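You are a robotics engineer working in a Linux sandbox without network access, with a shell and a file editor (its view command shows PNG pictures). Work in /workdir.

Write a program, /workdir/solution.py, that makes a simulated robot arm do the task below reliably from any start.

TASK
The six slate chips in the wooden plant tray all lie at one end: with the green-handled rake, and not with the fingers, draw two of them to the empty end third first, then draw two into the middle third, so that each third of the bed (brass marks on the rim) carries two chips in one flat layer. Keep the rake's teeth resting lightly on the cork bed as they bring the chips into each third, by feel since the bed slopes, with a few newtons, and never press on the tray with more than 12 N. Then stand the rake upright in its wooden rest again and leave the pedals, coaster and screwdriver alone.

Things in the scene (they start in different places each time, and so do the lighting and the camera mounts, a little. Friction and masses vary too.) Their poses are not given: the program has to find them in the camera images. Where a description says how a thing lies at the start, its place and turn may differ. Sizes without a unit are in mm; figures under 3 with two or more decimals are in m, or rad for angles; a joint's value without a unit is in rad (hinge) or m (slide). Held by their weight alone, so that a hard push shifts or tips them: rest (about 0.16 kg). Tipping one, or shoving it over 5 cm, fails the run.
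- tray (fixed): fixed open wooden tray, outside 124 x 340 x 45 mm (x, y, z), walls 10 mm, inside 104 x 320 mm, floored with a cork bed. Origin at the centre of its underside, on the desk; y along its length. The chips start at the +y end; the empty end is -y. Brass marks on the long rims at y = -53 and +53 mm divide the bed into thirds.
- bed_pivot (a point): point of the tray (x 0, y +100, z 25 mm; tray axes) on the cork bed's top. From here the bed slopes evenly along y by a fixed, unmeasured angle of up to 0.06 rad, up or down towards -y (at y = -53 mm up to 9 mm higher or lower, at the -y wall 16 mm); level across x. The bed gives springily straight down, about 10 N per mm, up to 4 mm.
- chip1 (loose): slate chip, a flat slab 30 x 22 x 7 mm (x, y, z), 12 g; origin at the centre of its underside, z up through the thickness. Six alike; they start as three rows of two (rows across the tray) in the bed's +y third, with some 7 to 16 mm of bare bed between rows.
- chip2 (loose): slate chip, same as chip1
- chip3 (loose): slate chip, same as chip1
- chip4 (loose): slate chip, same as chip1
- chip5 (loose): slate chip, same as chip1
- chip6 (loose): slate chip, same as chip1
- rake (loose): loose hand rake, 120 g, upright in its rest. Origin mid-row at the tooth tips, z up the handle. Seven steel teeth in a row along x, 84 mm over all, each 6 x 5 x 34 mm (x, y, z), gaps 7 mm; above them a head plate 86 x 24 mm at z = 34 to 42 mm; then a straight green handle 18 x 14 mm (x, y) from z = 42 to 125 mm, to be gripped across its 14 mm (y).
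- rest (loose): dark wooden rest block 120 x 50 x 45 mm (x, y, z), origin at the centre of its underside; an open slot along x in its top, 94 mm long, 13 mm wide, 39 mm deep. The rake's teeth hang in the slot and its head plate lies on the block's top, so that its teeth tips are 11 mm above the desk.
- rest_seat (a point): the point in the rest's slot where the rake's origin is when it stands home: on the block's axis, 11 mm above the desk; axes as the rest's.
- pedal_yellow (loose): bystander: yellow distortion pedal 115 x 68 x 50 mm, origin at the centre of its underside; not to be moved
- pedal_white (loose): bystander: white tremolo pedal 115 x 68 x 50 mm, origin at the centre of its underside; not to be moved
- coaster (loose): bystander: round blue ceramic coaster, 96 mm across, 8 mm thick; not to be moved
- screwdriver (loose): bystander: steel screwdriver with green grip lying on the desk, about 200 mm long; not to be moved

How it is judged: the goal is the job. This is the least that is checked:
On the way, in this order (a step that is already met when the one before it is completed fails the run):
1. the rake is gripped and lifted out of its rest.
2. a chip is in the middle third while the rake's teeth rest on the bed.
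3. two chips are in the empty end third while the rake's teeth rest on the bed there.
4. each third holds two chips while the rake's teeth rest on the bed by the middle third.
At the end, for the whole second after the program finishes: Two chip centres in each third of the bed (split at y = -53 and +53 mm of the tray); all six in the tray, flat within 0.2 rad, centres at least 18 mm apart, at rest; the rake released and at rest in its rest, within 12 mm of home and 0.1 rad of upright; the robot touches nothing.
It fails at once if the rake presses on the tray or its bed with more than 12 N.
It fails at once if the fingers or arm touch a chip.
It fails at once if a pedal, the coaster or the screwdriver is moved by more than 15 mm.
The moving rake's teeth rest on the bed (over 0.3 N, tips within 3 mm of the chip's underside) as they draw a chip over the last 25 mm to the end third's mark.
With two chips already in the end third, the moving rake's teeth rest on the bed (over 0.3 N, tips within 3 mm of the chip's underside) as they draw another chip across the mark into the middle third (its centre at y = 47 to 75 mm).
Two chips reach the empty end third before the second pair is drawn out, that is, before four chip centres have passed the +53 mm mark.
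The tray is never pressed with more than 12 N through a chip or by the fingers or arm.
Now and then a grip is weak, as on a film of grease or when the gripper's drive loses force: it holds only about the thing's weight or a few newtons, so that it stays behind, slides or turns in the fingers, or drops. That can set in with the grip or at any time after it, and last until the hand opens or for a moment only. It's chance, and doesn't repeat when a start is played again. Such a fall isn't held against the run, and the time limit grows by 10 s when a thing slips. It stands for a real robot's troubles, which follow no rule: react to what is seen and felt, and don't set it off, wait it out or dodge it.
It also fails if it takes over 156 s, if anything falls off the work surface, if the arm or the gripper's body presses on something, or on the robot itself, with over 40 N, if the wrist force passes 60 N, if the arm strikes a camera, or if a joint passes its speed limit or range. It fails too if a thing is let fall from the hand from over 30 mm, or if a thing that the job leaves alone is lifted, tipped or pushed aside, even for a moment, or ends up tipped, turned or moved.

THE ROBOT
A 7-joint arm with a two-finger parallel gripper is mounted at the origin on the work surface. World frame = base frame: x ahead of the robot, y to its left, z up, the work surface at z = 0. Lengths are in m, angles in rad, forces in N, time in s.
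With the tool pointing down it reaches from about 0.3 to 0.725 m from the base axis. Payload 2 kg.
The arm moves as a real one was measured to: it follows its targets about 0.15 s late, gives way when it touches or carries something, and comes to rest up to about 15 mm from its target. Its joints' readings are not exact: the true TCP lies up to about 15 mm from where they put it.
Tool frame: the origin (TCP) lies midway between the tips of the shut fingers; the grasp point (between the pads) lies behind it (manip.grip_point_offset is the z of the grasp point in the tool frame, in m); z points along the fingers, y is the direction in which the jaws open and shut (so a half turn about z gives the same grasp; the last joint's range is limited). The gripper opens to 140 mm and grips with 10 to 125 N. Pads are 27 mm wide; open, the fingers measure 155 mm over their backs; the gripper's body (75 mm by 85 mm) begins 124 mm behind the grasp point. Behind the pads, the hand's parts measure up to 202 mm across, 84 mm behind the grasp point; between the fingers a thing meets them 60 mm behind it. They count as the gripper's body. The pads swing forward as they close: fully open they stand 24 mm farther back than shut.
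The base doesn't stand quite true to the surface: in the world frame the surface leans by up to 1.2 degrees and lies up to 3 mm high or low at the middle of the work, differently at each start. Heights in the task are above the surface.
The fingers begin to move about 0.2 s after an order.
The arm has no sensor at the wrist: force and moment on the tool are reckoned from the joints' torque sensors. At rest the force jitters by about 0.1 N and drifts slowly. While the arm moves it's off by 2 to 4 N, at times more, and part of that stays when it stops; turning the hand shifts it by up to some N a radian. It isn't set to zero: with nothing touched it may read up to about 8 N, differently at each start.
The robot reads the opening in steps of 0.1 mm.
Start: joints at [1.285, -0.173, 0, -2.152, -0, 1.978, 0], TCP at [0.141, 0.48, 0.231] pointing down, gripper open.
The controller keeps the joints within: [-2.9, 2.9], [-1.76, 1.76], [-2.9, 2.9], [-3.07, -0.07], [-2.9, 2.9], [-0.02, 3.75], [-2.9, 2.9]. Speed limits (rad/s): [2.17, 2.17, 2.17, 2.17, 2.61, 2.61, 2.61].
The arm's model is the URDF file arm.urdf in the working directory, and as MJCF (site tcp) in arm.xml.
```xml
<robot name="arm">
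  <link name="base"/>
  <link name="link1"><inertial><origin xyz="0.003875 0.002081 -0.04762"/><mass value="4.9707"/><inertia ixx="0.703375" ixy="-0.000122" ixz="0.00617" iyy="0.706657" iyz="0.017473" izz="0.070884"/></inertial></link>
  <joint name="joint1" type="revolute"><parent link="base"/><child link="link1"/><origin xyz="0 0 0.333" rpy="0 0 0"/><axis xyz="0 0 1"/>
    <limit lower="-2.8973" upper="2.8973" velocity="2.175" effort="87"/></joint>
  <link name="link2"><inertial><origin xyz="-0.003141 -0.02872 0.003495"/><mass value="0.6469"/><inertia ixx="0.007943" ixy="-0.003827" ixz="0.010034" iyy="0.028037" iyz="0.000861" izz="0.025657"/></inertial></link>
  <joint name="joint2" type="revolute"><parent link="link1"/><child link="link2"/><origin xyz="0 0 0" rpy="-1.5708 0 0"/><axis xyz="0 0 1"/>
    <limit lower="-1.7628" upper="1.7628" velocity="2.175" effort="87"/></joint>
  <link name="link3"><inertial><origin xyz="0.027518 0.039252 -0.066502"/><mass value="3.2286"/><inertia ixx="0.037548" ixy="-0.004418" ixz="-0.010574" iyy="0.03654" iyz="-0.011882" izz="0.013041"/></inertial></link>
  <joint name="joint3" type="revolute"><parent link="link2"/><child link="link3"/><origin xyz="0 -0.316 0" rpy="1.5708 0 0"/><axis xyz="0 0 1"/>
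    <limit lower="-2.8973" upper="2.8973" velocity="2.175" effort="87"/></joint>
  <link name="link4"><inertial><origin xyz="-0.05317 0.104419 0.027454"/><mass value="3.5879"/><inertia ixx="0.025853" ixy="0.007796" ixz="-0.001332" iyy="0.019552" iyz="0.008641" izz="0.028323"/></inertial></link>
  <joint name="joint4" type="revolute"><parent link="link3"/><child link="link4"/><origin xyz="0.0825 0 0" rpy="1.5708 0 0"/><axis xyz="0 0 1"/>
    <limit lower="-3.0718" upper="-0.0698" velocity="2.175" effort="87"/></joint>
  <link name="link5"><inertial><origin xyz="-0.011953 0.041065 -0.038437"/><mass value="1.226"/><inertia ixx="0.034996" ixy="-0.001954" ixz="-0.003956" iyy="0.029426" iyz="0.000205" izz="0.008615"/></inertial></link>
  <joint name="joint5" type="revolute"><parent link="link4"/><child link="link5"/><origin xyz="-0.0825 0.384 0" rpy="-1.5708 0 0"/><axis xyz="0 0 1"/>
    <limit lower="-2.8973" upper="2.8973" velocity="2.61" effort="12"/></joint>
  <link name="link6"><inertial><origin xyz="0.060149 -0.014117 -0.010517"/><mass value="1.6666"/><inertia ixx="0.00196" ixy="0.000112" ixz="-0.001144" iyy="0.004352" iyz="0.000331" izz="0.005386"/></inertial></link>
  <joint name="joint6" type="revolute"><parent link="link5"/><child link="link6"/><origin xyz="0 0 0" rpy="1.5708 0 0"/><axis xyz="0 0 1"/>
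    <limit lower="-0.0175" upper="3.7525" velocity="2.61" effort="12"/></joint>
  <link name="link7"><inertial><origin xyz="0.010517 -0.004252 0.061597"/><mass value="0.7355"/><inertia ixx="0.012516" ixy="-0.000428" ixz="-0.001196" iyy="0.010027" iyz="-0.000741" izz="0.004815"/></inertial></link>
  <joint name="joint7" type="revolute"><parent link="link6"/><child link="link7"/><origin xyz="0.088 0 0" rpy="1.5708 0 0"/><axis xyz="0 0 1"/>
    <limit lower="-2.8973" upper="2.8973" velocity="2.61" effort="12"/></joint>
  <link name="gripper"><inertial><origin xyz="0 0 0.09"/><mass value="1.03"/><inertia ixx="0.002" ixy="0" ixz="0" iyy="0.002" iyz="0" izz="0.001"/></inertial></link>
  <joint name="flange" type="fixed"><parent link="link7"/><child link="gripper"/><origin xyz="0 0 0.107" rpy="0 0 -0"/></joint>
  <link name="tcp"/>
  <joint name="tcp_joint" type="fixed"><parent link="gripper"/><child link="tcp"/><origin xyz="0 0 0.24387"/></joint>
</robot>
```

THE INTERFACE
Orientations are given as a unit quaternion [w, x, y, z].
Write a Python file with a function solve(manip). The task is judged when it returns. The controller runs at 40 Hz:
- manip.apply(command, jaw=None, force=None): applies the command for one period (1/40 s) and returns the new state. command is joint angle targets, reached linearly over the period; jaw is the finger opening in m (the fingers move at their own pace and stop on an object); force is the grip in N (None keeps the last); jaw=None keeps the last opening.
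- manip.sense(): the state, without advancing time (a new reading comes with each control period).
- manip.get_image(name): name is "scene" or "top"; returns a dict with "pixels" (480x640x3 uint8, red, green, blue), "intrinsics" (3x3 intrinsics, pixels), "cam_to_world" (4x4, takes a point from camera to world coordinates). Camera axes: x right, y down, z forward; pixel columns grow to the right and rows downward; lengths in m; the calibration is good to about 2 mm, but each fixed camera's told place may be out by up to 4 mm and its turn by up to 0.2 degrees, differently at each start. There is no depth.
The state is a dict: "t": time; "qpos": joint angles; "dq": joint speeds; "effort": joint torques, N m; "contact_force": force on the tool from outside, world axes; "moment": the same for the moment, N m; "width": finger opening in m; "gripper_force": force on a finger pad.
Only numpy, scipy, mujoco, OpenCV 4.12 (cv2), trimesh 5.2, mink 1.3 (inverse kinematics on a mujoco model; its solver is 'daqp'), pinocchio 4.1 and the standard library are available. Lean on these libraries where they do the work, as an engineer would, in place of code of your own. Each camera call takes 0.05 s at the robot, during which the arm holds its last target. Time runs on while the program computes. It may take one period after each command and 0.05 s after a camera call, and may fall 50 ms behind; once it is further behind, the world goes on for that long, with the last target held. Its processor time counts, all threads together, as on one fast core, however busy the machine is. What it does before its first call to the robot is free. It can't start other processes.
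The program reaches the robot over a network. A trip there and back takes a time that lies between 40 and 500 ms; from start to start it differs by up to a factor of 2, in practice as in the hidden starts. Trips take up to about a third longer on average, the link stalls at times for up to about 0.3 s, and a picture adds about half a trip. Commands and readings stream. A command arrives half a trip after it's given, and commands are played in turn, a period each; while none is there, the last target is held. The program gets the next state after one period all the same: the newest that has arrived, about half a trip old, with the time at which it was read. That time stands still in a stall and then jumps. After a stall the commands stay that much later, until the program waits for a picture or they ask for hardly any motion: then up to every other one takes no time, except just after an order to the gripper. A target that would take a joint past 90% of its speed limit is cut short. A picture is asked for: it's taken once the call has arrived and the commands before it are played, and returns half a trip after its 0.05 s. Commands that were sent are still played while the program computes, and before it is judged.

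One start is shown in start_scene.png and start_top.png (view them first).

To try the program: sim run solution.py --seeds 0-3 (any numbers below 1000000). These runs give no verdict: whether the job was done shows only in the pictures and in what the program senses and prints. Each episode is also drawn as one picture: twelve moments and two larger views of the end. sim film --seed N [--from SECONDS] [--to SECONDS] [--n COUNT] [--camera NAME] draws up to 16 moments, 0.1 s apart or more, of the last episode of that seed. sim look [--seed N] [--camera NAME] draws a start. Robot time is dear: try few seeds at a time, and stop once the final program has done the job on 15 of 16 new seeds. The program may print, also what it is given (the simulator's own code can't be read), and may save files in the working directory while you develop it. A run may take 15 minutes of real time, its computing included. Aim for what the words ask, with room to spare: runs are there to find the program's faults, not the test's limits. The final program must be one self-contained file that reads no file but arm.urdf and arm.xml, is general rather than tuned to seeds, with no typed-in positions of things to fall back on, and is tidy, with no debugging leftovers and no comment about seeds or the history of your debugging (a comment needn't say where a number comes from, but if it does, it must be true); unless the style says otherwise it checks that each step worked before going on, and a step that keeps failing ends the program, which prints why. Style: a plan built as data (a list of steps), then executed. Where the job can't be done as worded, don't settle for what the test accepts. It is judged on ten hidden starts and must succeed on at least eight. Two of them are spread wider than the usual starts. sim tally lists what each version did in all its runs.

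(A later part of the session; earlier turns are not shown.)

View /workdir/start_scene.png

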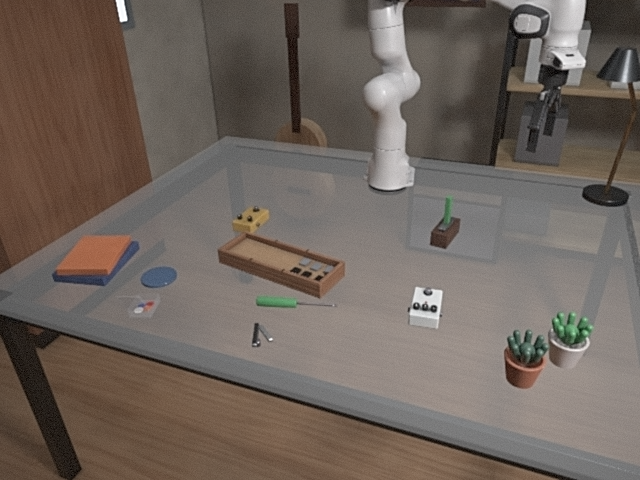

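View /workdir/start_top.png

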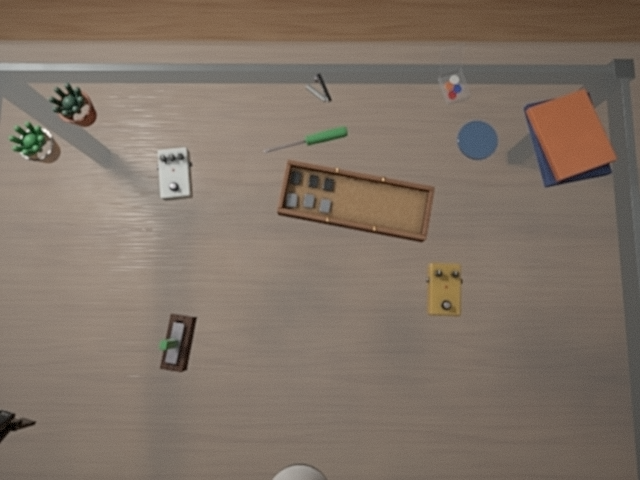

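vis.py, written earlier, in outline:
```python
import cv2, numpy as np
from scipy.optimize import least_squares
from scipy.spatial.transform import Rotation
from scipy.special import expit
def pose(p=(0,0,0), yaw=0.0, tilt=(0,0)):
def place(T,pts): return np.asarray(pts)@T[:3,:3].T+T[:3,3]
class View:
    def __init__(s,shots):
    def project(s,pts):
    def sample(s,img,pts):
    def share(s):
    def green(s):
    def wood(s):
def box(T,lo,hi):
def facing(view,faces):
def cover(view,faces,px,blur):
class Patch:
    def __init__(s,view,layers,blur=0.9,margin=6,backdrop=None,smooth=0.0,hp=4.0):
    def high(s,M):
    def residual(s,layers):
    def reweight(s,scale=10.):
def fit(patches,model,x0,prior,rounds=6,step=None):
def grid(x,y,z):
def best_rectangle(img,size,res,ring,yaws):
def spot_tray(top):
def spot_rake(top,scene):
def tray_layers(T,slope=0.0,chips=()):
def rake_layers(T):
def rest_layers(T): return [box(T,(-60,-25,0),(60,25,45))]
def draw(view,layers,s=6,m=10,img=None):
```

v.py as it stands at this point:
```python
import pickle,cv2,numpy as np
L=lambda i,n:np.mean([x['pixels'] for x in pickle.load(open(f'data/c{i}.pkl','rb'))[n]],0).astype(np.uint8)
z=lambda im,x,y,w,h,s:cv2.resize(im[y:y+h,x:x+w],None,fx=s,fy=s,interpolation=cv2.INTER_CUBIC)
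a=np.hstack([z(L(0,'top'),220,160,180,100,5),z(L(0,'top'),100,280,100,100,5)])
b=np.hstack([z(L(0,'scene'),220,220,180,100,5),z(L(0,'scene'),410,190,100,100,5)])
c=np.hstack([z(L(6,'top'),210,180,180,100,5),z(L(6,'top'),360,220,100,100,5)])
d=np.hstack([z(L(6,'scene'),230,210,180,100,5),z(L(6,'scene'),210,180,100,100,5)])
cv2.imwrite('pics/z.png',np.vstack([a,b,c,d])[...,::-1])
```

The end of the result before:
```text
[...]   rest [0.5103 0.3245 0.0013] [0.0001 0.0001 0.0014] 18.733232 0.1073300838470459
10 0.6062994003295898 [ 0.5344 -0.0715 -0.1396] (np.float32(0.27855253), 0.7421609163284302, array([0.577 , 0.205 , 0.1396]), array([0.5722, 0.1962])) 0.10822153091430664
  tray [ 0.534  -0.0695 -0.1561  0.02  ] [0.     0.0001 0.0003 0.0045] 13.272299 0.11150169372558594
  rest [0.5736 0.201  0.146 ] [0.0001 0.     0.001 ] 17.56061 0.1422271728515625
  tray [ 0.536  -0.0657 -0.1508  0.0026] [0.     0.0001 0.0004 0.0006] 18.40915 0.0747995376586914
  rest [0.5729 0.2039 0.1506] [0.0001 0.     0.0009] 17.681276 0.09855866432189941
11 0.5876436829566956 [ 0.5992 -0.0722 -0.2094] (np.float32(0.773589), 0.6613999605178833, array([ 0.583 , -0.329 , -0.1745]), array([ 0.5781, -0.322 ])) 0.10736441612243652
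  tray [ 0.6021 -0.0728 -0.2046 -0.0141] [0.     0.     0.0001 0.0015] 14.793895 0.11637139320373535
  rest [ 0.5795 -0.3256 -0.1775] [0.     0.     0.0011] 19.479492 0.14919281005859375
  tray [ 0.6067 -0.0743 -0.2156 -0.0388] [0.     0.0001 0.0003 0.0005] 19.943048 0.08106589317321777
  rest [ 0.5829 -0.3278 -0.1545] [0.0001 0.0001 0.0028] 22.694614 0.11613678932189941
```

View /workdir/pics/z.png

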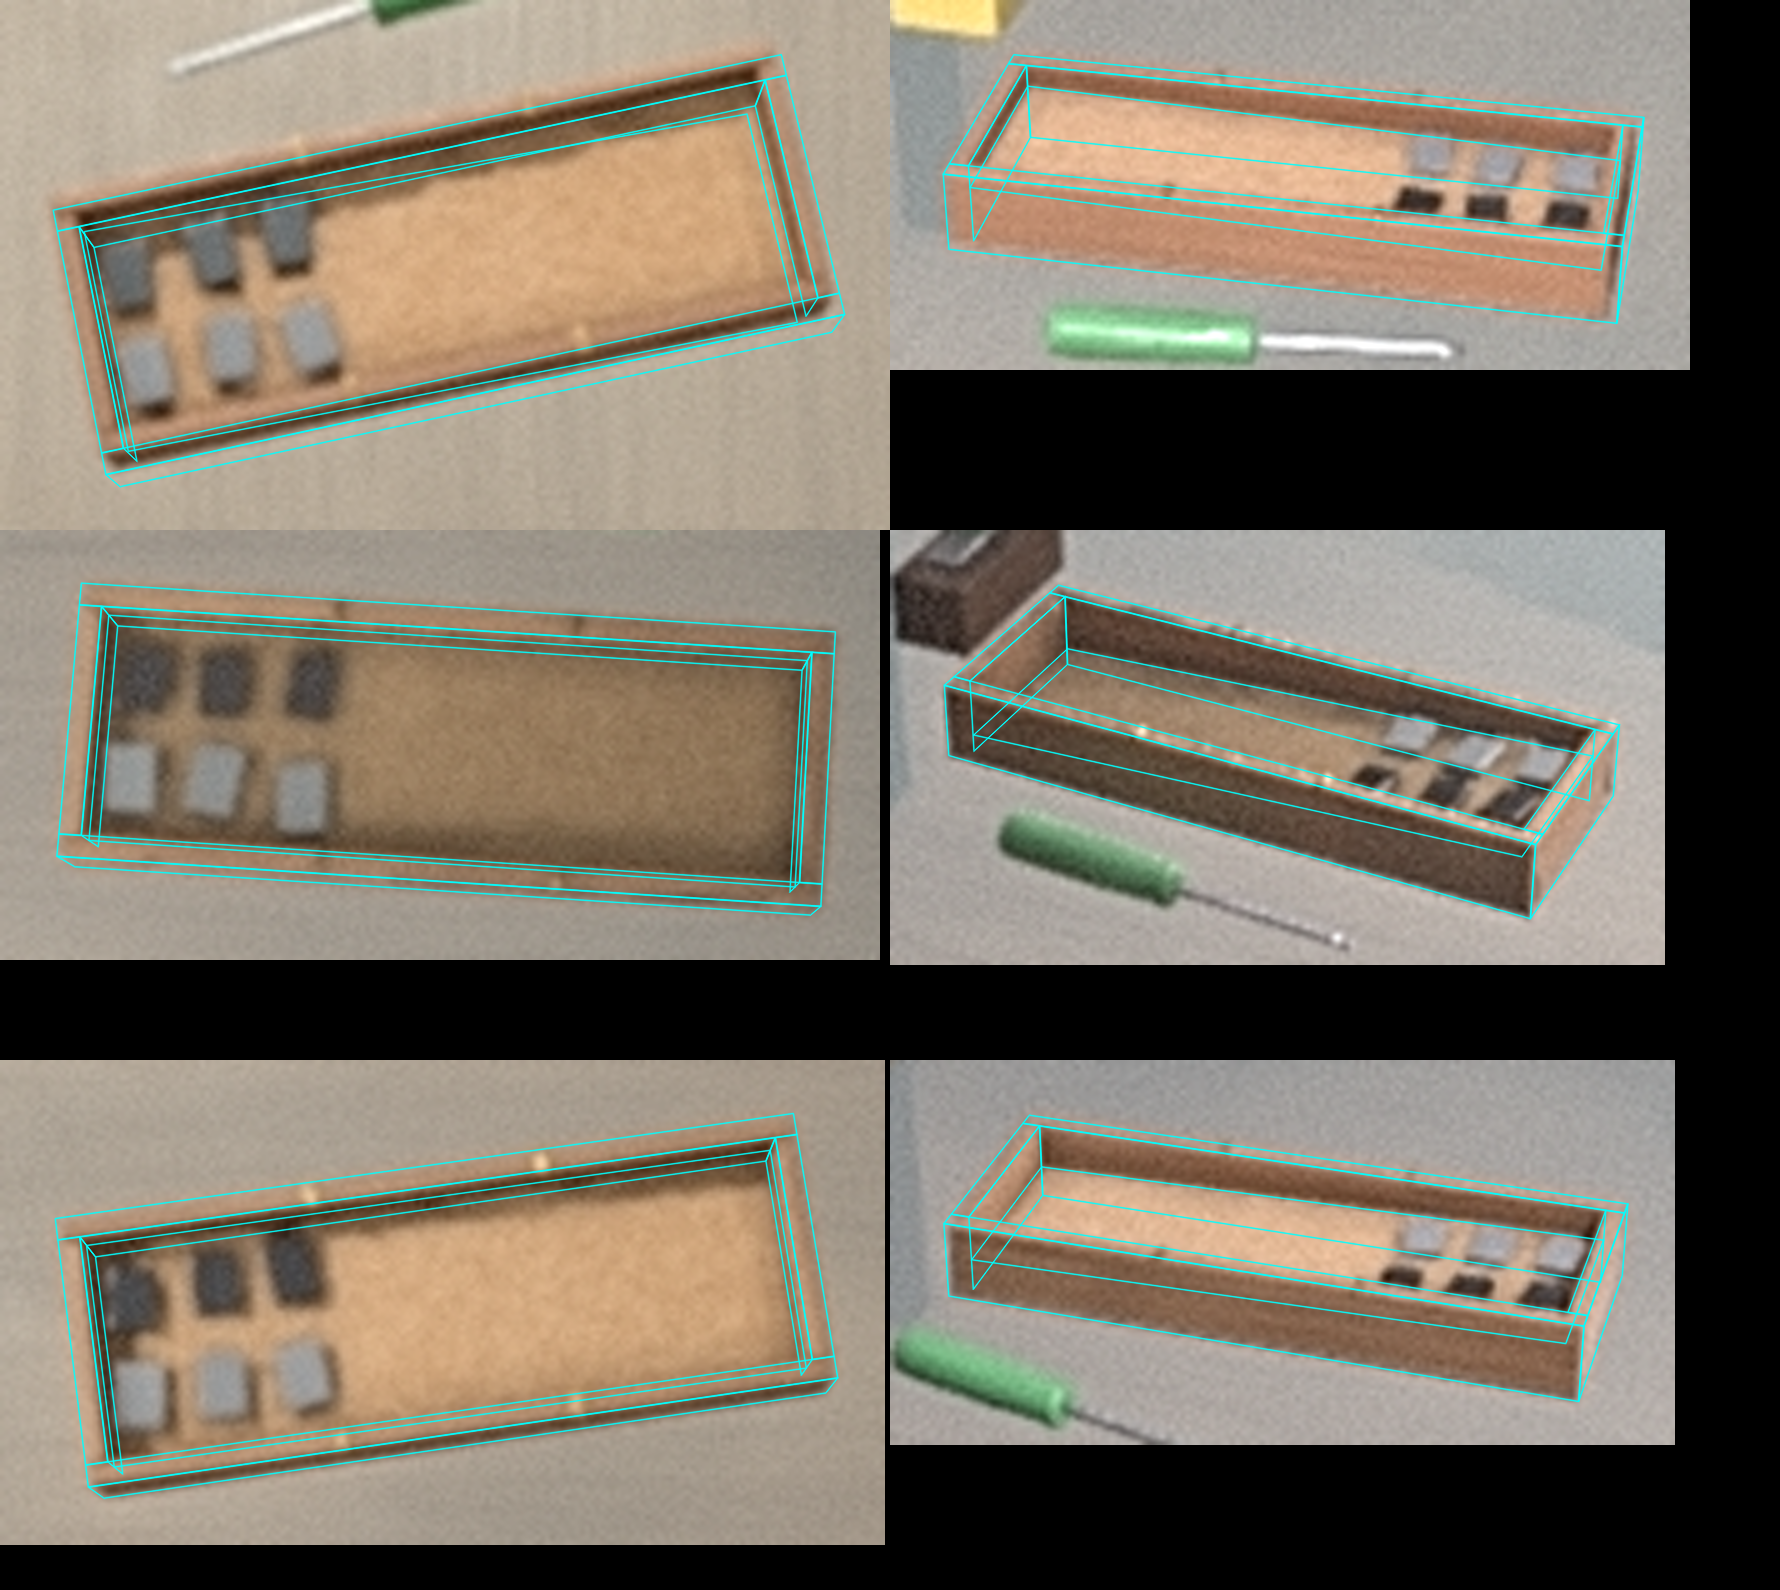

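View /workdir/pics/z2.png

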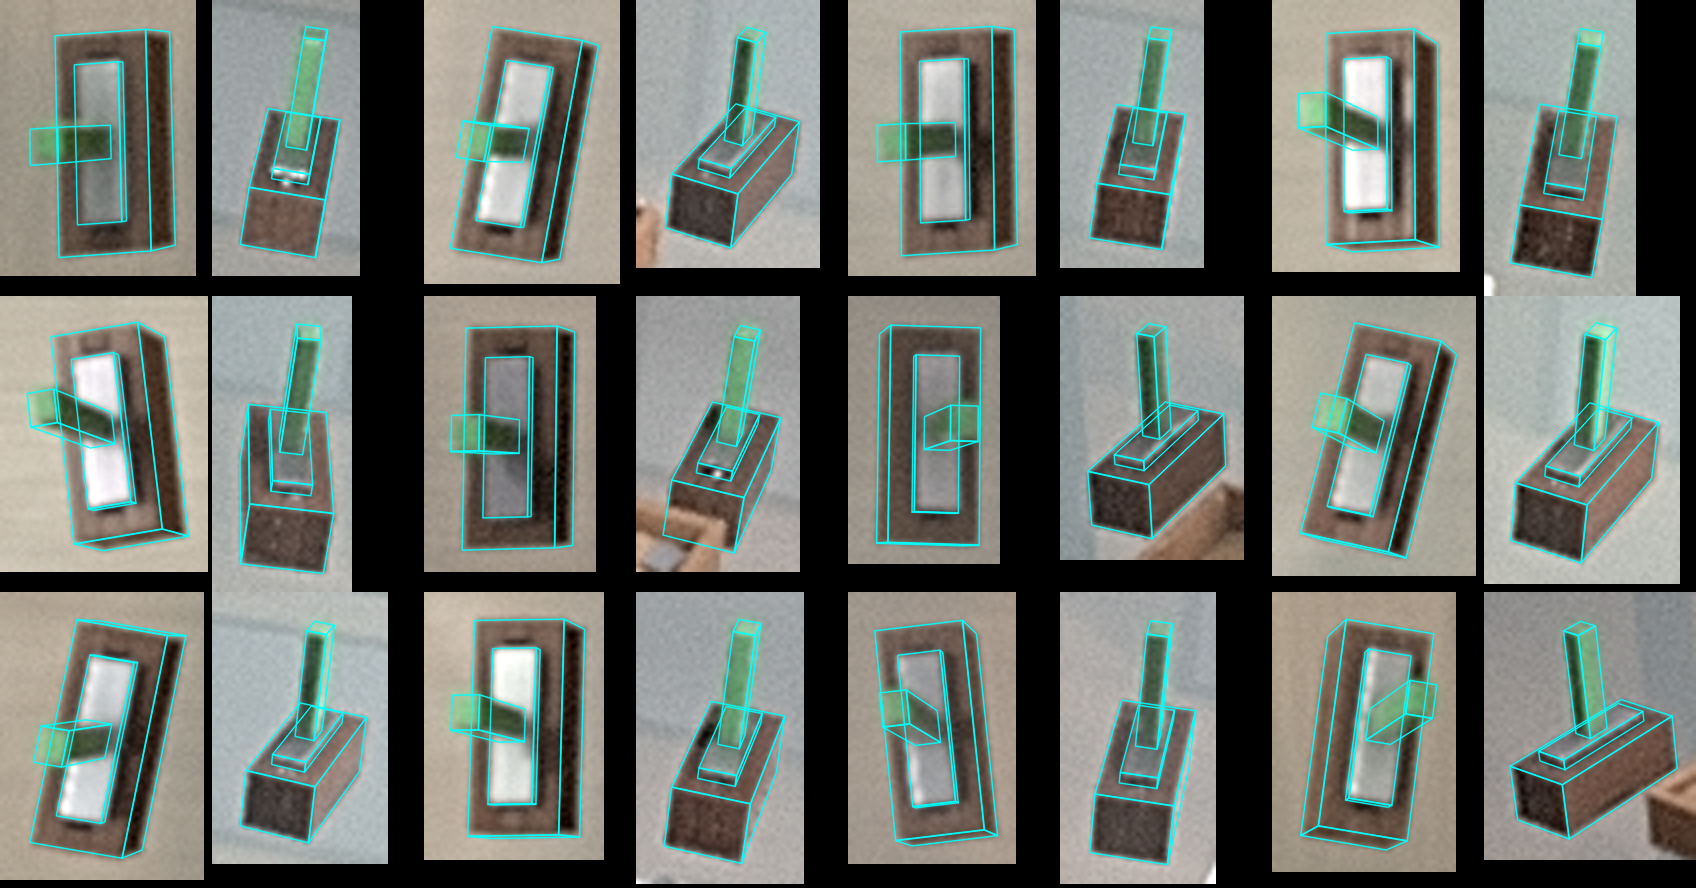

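```bash
cd /workdir; mkdir -p logs; cat > rob.py <<'E'
import mujoco, mink, pickle
DT=0.025
def down(yaw): return Rotation.from_euler('xyz',[np.pi,0,yaw]).as_matrix()
class Arm:
    def __init__(s,manip):
        s.m=manip; s.model=mujoco.MjModel.from_xml_path('arm.xml'); s.d=mujoco.MjData(s.model)
        s.s=manip.sense(); s.q=s.s['qpos'].copy(); s.q0=s.q.copy(); s.log=[]; s.tag=''; s.shots=[]
        T=s.fk(s.q); s.p=T[:3,3].copy(); s.yaw=np.arctan2(T[1,0],T[0,0])
    def fk(s,q):
        s.d.qpos[:]=q; mujoco.mj_kinematics(s.model,s.d); T=np.eye(4); T[:3,:3]=s.d.site_xmat[0].reshape(3,3); T[:3,3]=s.d.site_xpos[0]; return T
    def ik(s,p,R,q):
        q=q.copy()
        for _ in range(4):
            T=s.fk(q); mujoco.mj_comPos(s.model,s.d); J=np.zeros((6,7)); mujoco.mj_jacSite(s.model,s.d,J[:3],J[3:],0)
            e=np.r_[p-T[:3,3],Rotation.from_matrix(R@T[:3,:3].T).as_rotvec()]
            q+=np.linalg.solve(np.r_[J,[[0,0,1,0,0,0,0]]],np.r_[e,-q[2]])
        return q
    def step(s,jaw=None,force=None):
        s.q=s.ik(s.p,down(s.yaw),s.q); s.s=s.m.apply(s.q,jaw,force)
        s.log.append(dict(s.s,cmd=s.q.copy(),p=s.p.copy(),T=s.fk(s.s['qpos']),tag=s.tag))
    def move(s,p,yaw,dur,**k):
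        p0,y0=s.p.copy(),s.yaw; n=int(dur/DT)
        for i in range(1,n+1):
            u=i/n; u=u**3*(10-15*u+6*u*u); s.p=p0+(np.array(p)-p0)*u; s.yaw=y0+(yaw-y0)*u; s.step(**k)
    def line(s,d,dur):
        n=int(dur/DT)
        for i in range(n): s.p=s.p+np.array(d)/n; s.step()
    def wait(s,dur,**k):
        for i in range(int(dur/DT)): s.step(**k)
    def look(s,*names):
        for n in names: s.shots.append((n,s.m.get_image(n),s.m.sense(),s.tag))
E
cat > e1_.py <<'E'
def solve(manip):
    a=Arm(manip); a.look('top','scene'); top,sc=View([a.shots[0][1]]),View([a.shots[1][1]])
    r=spot_rake(top,sc)[2]; tr=spot_tray(top)[1]; print(r,tr,a.yaw)
    a.tag='go'; a.move([r[0],r[1],0.2],r[2],3); a.wait(2); a.look('top','scene')
    a.tag='w60'; a.wait(1.5,jaw=0.06); a.look('top','scene')
    a.tag='w0'; a.wait(1.5,jaw=0.0); a.look('top','scene')
    for ax in range(3):
        for sg in (1,-1):
            a.tag=f'l{ax}{sg}'; d=np.zeros(3); d[ax]=0.03*sg; a.line(d,3); a.wait(1)
    a.tag='w80'; a.wait(1,jaw=0.08); a.move([r[0],r[1],0.10],r[2],2); a.wait(1); a.look('top','scene')
    a.move([r[0],r[1],0.2],r[2],1.5)
    a.tag='tray'; a.move([tr[0],tr[1]+.1,0.2],tr[2],2.5,jaw=0.014); a.wait(1); a.look('top','scene')
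    a.tag='slow';a.line([0,-.1,0],5);a.wait(1)
    pickle.dump((a.log,a.shots,r,tr),open('logs/e1.pkl','wb'))
E
cat vis.py rob.py e1_.py > e1.py; sim run e1.py --seeds 0
cat > pl.py <<'E'
import numpy as np, cv2
def plot(rows,name,W=1800,H=200,marks=()):
    out=[]; cols=[(0,0,220),(0,150,0),(220,0,0),(0,0,0),(200,0,200),(0,160,200),(150,150,0)]
    for title,t,Y in rows:
        Y=np.asarray(Y,float).reshape(len(t),-1); im=np.full((H,W,3),255,np.uint8); lo,hi=np.nanmin(Y),np.nanmax(Y)+1e-9
        X=lambda v:50+(v-t[0])/(t[-1]-t[0])*(W-60); Z=lambda v:H-15-(v-lo)/(hi-lo)*(H-30)
        nice=lambda r:min([m*10**np.floor(np.log10(r)) for m in(1,2,5,10) if m*10**np.floor(np.log10(r))>=r])
        st=nice((hi-lo)/8)
        for v in np.arange(np.ceil(lo/st)*st,hi,st): cv2.line(im,(50,int(Z(v))),(W,int(Z(v))),(220,)*3); cv2.putText(im,'%g'%round(v,5),(0,int(Z(v))+4),0,.4,(0,0,0))
        st=nice((t[-1]-t[0])/40)
        for v in np.arange(np.ceil(t[0]/st)*st,t[-1],st): cv2.line(im,(int(X(v)),0),(int(X(v)),H),(225,)*3); cv2.putText(im,'%g'%round(v,2),(int(X(v)),H-2),0,.35,(0,0,0))
        for k in range(Y.shape[1]): cv2.polylines(im,[np.c_[X(t),Z(Y[:,k])].astype(np.int32)],False,cols[k],1,cv2.LINE_AA)
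        cv2.putText(im,title,(60,14),0,.5,(0,0,0)); out.append(im)
    for tm,s in marks: cv2.putText(out[0],s,(int(X(tm)),30),0,.35,(0,0,0))
    cv2.imwrite(name,np.vstack(out))
E
cat > t2.py <<'E'
from pl import *; import pickle
from vis import *
log,shots,r,tr=pickle.load(open('logs/e1.pkl','rb'))
g=lambda k:np.array([l[k] for l in log]); t=np.arange(len(log))*.025
P=g('T')[:,:3,3]
e=(P-g('p'))*1e3
plot([('err mm',t,np.clip(e,-20,20)),('qerr mrad',t,np.clip((g('qpos')-g('cmd'))*1e3,-40,40)),('F',t,g('contact_force')),('M',t,g('moment')),('pos',t,np.clip(np.c_[P,g('p')]-np.tile([r[0],r[1],.2],2),-.02,.04)*1e3),('w',t,g('width')),('dt',t[1:],np.clip(np.diff(g('t')),0,.2))],'pics/p.png',H=240)
ims=[]
for n,sh,s,tag in shots[2:]:
    v=View([sh]); i=np.argmin(abs(g('t')-s['t'])); uv=v.project(P[i]).astype(int); print(tag,s['width'])
    im=v.rgb.astype(np.uint8).copy(); im[uv[1],uv[0]]=(255,0,0)
    ims.append(cv2.resize(cv2.getRectSubPix(im,(140,140),(float(uv[0]),float(uv[1]-20*(n=='scene')))),None,fx=3,fy=3,interpolation=cv2.INTER_CUBIC))
sheet(ims,4,'pics/z.png')
E
python t2.py
```

View /workdir/pics/p.png

View /workdir/pics/z.png

```text
seed 0: ran (58.93 s, 0.19 s of it while the program computed)
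  peaks (forces smoothed over 0.04 s; joint_speed as a share of its limit): {'wrist_N': 2.0, 'joint_speed': 0.26}
  printed:
    [ 0.415       0.226      -0.17453293] [ 0.54061902  0.01794702 -0.20943951] 1.2849841434355507
seed 0 drawn, picture: /workdir/pics/film_13_0.png
1 run
go 0.14003900000000002
go 0.14003900000000002
w60 0.059998
w60 0.059998
w0 0.0
w0 0.0
w80 0.080041
w80 0.080041
tray 0.014017000000000002
tray 0.014017000000000002
```

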